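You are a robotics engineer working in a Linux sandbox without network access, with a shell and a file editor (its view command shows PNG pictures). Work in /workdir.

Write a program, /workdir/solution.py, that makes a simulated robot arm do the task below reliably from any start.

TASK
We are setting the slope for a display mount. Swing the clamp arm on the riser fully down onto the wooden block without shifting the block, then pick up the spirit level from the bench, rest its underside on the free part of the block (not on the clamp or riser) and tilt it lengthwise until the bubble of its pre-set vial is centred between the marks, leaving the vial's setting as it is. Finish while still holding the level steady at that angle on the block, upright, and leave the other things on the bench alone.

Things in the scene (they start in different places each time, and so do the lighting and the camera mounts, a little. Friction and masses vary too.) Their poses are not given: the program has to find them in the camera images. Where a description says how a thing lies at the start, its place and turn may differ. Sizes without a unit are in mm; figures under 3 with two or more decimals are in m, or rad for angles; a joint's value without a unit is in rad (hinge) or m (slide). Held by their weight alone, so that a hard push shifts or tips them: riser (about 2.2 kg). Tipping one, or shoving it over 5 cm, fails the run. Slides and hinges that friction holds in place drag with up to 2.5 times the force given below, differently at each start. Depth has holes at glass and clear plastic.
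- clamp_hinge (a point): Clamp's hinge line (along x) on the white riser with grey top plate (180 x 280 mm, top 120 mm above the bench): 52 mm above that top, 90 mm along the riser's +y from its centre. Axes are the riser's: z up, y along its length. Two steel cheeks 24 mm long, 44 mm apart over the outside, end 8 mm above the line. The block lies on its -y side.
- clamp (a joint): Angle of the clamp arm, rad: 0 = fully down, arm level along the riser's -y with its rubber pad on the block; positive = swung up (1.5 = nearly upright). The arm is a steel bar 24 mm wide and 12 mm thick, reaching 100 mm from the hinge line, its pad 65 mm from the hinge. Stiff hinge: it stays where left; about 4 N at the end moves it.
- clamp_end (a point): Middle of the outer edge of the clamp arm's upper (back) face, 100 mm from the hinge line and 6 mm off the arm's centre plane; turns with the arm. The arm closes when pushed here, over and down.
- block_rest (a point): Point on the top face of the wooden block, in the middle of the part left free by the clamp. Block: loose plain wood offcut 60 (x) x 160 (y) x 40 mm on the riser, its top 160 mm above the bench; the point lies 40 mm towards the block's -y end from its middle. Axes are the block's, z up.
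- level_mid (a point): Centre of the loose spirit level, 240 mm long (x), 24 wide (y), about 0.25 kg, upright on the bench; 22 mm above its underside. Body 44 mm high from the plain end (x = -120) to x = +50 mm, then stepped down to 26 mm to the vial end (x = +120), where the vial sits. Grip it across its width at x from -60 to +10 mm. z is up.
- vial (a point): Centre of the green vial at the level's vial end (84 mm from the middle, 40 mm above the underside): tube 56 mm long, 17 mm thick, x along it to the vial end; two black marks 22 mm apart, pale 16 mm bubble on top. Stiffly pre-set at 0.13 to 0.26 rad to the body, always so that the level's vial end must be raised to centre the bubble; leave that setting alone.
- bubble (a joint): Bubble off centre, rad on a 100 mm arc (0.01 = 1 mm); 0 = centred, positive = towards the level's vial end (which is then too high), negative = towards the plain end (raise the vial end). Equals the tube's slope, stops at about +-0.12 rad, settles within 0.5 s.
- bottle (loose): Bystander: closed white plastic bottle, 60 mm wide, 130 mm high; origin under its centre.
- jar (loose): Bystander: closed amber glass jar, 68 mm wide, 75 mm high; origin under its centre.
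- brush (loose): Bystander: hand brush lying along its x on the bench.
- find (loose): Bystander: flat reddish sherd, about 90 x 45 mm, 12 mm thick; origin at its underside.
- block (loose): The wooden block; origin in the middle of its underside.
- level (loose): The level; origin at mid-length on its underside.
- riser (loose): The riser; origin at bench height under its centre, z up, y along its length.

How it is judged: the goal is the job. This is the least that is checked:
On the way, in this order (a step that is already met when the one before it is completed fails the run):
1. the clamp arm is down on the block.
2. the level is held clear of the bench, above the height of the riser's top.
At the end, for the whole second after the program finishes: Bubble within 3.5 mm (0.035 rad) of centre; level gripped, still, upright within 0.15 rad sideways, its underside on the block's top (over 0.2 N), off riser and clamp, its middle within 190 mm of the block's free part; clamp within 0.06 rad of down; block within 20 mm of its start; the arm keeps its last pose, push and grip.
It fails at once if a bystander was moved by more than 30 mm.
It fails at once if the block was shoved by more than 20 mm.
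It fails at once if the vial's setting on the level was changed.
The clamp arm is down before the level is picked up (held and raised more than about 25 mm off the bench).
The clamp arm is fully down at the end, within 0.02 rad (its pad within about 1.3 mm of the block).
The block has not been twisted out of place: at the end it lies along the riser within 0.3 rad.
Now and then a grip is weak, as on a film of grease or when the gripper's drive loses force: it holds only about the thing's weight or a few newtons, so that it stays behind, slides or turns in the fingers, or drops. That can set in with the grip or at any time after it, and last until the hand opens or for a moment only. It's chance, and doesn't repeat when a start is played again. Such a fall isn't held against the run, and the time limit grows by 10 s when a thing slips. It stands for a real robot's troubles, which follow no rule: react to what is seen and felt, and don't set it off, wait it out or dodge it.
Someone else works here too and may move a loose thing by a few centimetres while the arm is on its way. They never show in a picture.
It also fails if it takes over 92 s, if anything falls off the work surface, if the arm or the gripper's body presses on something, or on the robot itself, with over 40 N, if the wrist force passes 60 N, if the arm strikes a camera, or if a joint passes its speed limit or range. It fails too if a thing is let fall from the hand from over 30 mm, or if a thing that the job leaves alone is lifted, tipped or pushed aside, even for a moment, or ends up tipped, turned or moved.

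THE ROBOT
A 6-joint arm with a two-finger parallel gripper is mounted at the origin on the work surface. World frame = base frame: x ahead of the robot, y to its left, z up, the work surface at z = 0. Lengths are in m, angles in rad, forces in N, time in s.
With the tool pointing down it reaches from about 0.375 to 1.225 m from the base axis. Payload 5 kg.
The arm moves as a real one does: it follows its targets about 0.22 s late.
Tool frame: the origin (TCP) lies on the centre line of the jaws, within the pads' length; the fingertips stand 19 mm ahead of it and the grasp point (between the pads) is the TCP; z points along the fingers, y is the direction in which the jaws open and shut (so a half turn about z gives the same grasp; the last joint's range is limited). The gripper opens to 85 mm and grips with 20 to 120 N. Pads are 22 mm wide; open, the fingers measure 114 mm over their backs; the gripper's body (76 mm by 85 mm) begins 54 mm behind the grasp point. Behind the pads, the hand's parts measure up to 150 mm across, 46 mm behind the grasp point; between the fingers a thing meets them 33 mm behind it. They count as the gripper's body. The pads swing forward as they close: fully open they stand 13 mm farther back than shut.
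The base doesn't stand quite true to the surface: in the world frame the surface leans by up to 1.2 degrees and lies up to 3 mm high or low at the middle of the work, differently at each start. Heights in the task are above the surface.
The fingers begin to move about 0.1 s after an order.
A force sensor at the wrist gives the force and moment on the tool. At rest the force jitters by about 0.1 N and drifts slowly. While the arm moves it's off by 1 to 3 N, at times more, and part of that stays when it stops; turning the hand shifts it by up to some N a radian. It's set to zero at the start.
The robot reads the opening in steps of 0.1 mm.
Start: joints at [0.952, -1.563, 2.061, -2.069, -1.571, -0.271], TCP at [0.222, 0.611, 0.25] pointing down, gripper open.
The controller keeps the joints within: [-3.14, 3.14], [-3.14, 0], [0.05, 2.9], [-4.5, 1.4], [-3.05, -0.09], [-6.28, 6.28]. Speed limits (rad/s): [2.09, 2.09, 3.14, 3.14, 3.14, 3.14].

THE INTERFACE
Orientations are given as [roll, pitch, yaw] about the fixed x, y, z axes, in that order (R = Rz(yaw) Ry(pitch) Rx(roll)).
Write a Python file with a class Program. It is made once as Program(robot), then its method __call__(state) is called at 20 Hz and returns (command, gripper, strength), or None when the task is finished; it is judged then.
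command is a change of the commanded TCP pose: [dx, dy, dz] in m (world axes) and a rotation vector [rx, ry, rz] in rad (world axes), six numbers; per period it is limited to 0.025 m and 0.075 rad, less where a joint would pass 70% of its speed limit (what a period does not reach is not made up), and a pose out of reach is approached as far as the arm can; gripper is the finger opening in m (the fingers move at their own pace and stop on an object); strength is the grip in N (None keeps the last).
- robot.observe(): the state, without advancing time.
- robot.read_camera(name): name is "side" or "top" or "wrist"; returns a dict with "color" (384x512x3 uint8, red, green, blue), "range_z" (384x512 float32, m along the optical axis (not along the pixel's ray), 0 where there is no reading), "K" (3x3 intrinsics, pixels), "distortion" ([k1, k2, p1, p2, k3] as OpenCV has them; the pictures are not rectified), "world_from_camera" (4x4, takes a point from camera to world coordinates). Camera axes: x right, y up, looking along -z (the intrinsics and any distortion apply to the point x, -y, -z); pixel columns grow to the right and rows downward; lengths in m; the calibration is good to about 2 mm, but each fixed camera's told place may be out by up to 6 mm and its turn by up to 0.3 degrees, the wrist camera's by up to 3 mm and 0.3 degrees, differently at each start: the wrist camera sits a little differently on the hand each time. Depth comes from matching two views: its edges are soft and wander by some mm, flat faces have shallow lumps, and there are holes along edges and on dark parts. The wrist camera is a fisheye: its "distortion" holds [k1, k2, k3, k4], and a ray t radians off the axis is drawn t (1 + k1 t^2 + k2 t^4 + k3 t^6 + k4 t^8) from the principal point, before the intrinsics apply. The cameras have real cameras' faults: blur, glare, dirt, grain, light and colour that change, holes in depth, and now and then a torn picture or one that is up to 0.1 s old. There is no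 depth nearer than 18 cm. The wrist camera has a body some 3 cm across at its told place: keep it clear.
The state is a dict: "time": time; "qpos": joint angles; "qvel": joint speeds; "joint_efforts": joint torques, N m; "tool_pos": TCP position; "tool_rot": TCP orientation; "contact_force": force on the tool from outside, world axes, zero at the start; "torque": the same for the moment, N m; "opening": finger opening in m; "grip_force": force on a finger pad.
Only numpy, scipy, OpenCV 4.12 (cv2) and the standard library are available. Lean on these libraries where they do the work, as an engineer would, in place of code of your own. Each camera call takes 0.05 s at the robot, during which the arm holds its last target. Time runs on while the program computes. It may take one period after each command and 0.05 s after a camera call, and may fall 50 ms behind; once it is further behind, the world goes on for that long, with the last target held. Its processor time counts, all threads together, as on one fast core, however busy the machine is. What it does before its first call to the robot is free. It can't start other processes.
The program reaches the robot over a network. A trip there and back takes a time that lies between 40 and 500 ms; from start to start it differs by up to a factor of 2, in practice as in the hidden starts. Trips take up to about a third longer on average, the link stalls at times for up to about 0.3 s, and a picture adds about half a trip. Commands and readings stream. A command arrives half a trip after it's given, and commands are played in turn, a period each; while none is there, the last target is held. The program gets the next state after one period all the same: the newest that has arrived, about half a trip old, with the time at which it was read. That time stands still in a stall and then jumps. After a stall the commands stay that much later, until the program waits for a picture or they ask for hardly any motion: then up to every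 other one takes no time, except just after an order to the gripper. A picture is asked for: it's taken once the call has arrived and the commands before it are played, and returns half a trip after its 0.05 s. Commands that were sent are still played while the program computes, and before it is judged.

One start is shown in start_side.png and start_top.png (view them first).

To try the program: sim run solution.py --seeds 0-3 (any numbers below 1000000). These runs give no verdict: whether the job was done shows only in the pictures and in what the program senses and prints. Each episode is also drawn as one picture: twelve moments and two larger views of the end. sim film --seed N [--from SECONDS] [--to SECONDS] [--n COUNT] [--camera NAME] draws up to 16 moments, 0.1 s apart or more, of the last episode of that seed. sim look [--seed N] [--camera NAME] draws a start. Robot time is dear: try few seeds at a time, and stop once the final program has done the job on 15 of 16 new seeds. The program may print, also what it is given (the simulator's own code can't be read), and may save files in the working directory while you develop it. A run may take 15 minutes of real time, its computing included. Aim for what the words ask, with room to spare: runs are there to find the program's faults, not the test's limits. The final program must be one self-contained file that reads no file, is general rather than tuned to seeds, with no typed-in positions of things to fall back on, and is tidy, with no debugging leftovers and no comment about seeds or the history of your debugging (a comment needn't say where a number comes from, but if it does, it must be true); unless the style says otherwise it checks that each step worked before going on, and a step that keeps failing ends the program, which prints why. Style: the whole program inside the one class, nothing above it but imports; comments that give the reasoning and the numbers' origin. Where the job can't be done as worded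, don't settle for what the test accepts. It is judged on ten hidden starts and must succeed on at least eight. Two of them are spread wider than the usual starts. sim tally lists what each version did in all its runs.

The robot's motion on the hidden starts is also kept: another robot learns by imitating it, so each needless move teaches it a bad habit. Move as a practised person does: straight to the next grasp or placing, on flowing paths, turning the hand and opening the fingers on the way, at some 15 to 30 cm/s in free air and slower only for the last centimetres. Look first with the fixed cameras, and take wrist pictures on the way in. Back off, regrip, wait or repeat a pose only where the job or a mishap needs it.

View /workdir/start_side.png

View /workdir/start_top.png

```bash
cd /workdir; ls -la; sim --help; sim run --help; sim look --help; sim film --help; nproc; python3 -V
```

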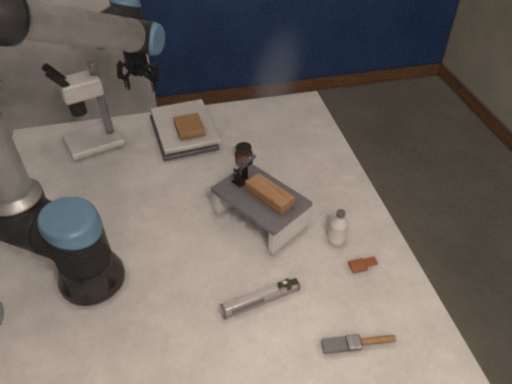

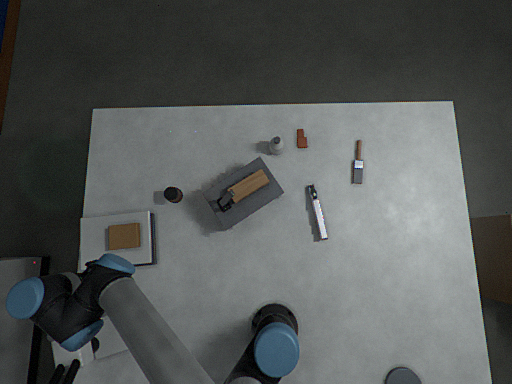

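```text
total 548
drwxr-xr-x  3 agent agent   4096 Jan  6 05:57 .
drwxr-xr-x 23 root  root    4096 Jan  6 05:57 ..
drwxr-xr-x  2 agent agent   4096 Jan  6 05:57 pics
-rw-r--r--  1 agent agent 231964 Jan  1  1970 start_side.png
-rw-r--r--  1 agent agent 315126 Jan  1  1970 start_top.png
usage: sim [-h] {run,look,film,tally} ...

positional arguments:
  {run,look,film,tally}

options:
  -h, --help            show this help message and exit
usage: sim run [-h] [--seeds SEEDS] [--film] program

positional arguments:
  program

options:
  -h, --help     show this help message and exit
  --seeds SEEDS
  --film
usage: sim look [-h] [--seed SEED] [--camera CAMERA]

options:
  -h, --help       show this help message and exit
  --seed SEED
  --camera CAMERA
usage: sim film [-h] [--seed SEED] [--from START] [--to STOP] [--n N]
                [--camera CAMERA]

options:
  -h, --help       show this help message and exit
  --seed SEED
  --from START
  --to STOP
  --n N
  --camera CAMERA
4
Python 3.13.15
```

```bash
cd /workdir; for s in 0 1 2; do sim look --seed $s; done; sim look --seed 0 --camera wrist; ls pics; sim tally; python3 -c "import cv2,scipy,numpy;print(cv2.__version__,scipy.__version__,numpy.__version__)"; python3 -c "import matplotlib"
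```

```text
picture: /workdir/pics/look_1.png
picture: /workdir/pics/look_2.png
picture: /workdir/pics/look_3.png
picture: /workdir/pics/look_4.png
look_1.png
look_2.png
look_3.png
look_4.png
no runs yet
4.12.0 1.16.1 2.3.5
Traceback (most recent call last):
  File "<string>", line 1, in <module>
    import matplotlib
ModuleNotFoundError: No module named 'matplotlib'
```

View /workdir/pics/look_1.png

View /workdir/pics/look_2.png

View /workdir/pics/look_4.png

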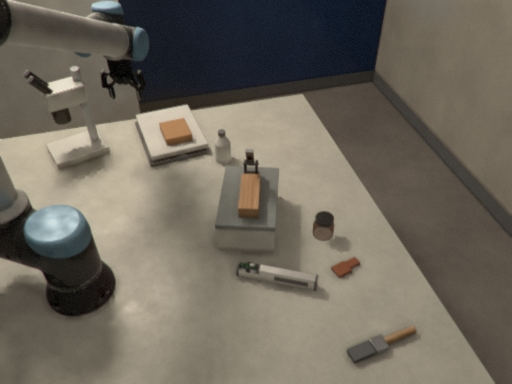

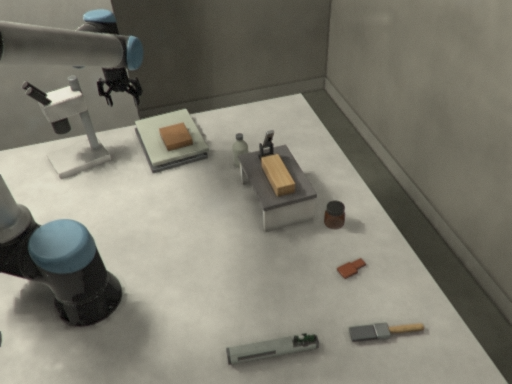

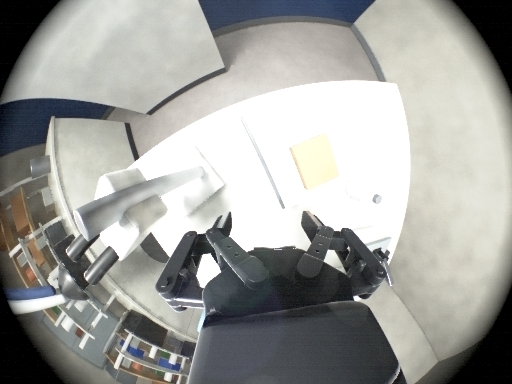

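```bash
cd /workdir; mkdir -p data; cat > cap.py <<'E'
import numpy as np, pickle, time, os
class Program:
    def __init__(s, robot):
        s.r=robot
    def __call__(s, st):
        d={'state':st}
        for n in ['top','side','wrist','top2','side2']:
            d[n]=s.r.read_camera(n.rstrip('2'))
            print(n,s.r.observe()['time'])
        k=len(os.listdir('/workdir/data'))
        pickle.dump(d,open('/workdir/data/cap_%d.pkl'%time.time_ns(),'wb'))
        print(st)
        return None
E
time sim run cap.py --seeds 0-0; ls -la data
```

```text
seed 0: ran (2.21 s)
  peaks (forces smoothed over 0.04 s; joint_speed as a share of its limit): {'wrist_N': 0.02, 'joint_speed': 0.0}
  printed:
    top 0.1417
    side 0.325
    wrist 0.5
    top2 0.6833
    side2 0.8667
    {'time': 0.0, 'qpos': array([ 0.95198327, -1.56330909,  2.06123186, -2.06879373, -1.57080003,
           -0.27104323]), 'qvel': array([ 0.00097492, -0.00060309, -0.00214796, -0.0005817 , -0.00183499,
           -0.00013236]), 'joint_efforts': array([ 3.83548788e-03, -4.27740660e+01, -4.12768984e+01, -4.11341557e+00,
           -1.94727229e-02,  6.90597880e-03]), 'tool_pos': array([0.2215498 , 0.61107634, 0.25033128]), 'tool_rot': array([ 3.14156910e+00, -7.09179696e-05,  1.22302650e+00]), 'contact_force': array([0., 0., 0.]), 'torque': array([-7.63415985e-05, -1.07415068e-03,  6.49764917e-04]), 'grip_force': 0.0, 'opening': 0.085384}
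1 run
total 6732
drwxr-xr-x 2 agent agent    4096 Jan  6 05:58 .
drwxr-xr-x 4 agent agent    4096 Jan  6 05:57 ..
-rw-r--r-- 1 agent agent 6884351 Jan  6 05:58 cap_1799215082565940018.pkl

real	0m7.518s
user	0m0.041s
sys	0m0.005s
```

```bash
cd /workdir; mv data/cap_* data/s0.pkl; for s in 1 2 3 4 5 6 7 8 9 10 11; do sim run cap.py --seeds $s-$s | grep -E "seed|top " | tr '\n' ' '; echo; mv data/cap_* data/s$s.pkl; done
cat > v.py <<'E'
import pickle,numpy as np,cv2
np.set_printoptions(precision=4,suppress=True)
for s in range(2):
  d=pickle.load(open(f'data/s{s}.pkl','rb'))
  for n in ['top','side','wrist']:
    c=d[n];print(n,c.keys());print(c['K'],c['distortion']);print(c['world_from_camera'])
ims=[pickle.load(open(f'data/s{s}.pkl','rb')) for s in range(12)]
for n in ['top','side']:
  g=np.vstack([np.hstack([ims[r*3+c][n]['color'] for c in range(3)]) for r in range(4)])
  cv2.imwrite(f'pics/all_{n}.png',g[...,::-1])
E
python3 v.py
```

```text
seed 1: ran (2.4 s)     top 0.1583 
seed 2: ran (2.02 s)     top 0.1083 
seed 3: ran (2.43 s)     top 0.1667 
seed 4: ran (2.11 s)     top 0.125 
seed 5: ran (2.3 s)     top 0.15 
seed 6: ran (2.33 s)     top 0.1583 
seed 7: ran (2.18 s)     top 0.1333 
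seed 8: ran (2.33 s)     top 0.1583 
seed 9: ran (2.28 s)     top 0.15 
seed 10: ran (2.11 s)     top 0.125 
seed 11: ran (2.18 s)     top 0.1333 
top dict_keys(['color', 'range_z', 'K', 'distortion', 'world_from_camera'])
[[293.384   0.    256.524]
 [  0.    293.432 185.292]
 [  0.      0.      1.   ]] [-0.0328  0.0366 -0.0002  0.     -0.0126]
[[-0.0073  0.9828 -0.1848  0.3668]
 [-0.9999 -0.0089 -0.0078  0.0306]
 [-0.0094  0.1847  0.9828  1.2697]
 [ 0.      0.      0.      1.    ]]
side dict_keys(['color', 'range_z', 'K', 'distortion', 'world_from_camera'])
[[482.7733   0.     269.9   ]
 [  0.     482.7733 203.5533]
 [  0.       0.       1.    ]] [-0.0103  0.      0.      0.      0.    ]
[[ 0.9576  0.1943 -0.2128  0.2692]
 [-0.2881  0.6503 -0.7029 -0.9784]
 [ 0.0018  0.7344  0.6787  1.1316]
 [ 0.      0.      0.      1.    ]]
wrist dict_keys(['color', 'range_z', 'K', 'distortion', 'world_from_camera'])
[[122.     0.   256.3 ]
 [  0.   121.76 189.62]
 [  0.     0.     1.  ]] [ 0.1013 -0.0175  0.      0.    ]
[[ 0.9405  0.3263  0.0948  0.2362]
 [-0.3398  0.9027  0.2639  0.6831]
 [ 0.0005 -0.2804  0.9599  0.3738]
 [ 0.      0.      0.      1.    ]]
top dict_keys(['color', 'range_z', 'K', 'distortion', 'world_from_camera'])
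[[293.384   0.    256.524]
 [  0.    293.432 185.292]
 [  0.      0.      1.   ]] [-0.0328  0.0366 -0.0002  0.     -0.0126]
[[-0.0199  0.984  -0.177   0.3702]
 [-0.9998 -0.0201  0.0004  0.0568]
 [-0.0032  0.1769  0.9842  1.2915]
 [ 0.      0.      0.      1.    ]]
side dict_keys(['color', 'range_z', 'K', 'distortion', 'world_from_camera'])
[[482.7733   0.     269.9   ]
 [  0.     482.7733 203.5533]
 [  0.       0.       1.    ]] [-0.0103  0.      0.      0.      0.    ]
[[ 0.9494  0.2426 -0.1997  0.2875]
 [-0.3121  0.6552 -0.6879 -0.9501]
 [-0.0361  0.7154  0.6978  1.1604]
 [ 0.      0.      0.      1.    ]]
wrist dict_keys(['color', 'range_z', 'K', 'distortion', 'world_from_camera'])
[[122.     0.   256.3 ]
 [  0.   121.76 189.62]
 [  0.     0.     1.  ]] [ 0.1013 -0.0175  0.      0.    ]
[[ 0.9405  0.3263  0.0948  0.2362]
 [-0.3398  0.9027  0.2639  0.6831]
 [ 0.0005 -0.2804  0.9599  0.3738]
 [ 0.      0.      0.      1.    ]]
```

View /workdir/pics/all_top.png

View /workdir/pics/all_side.png

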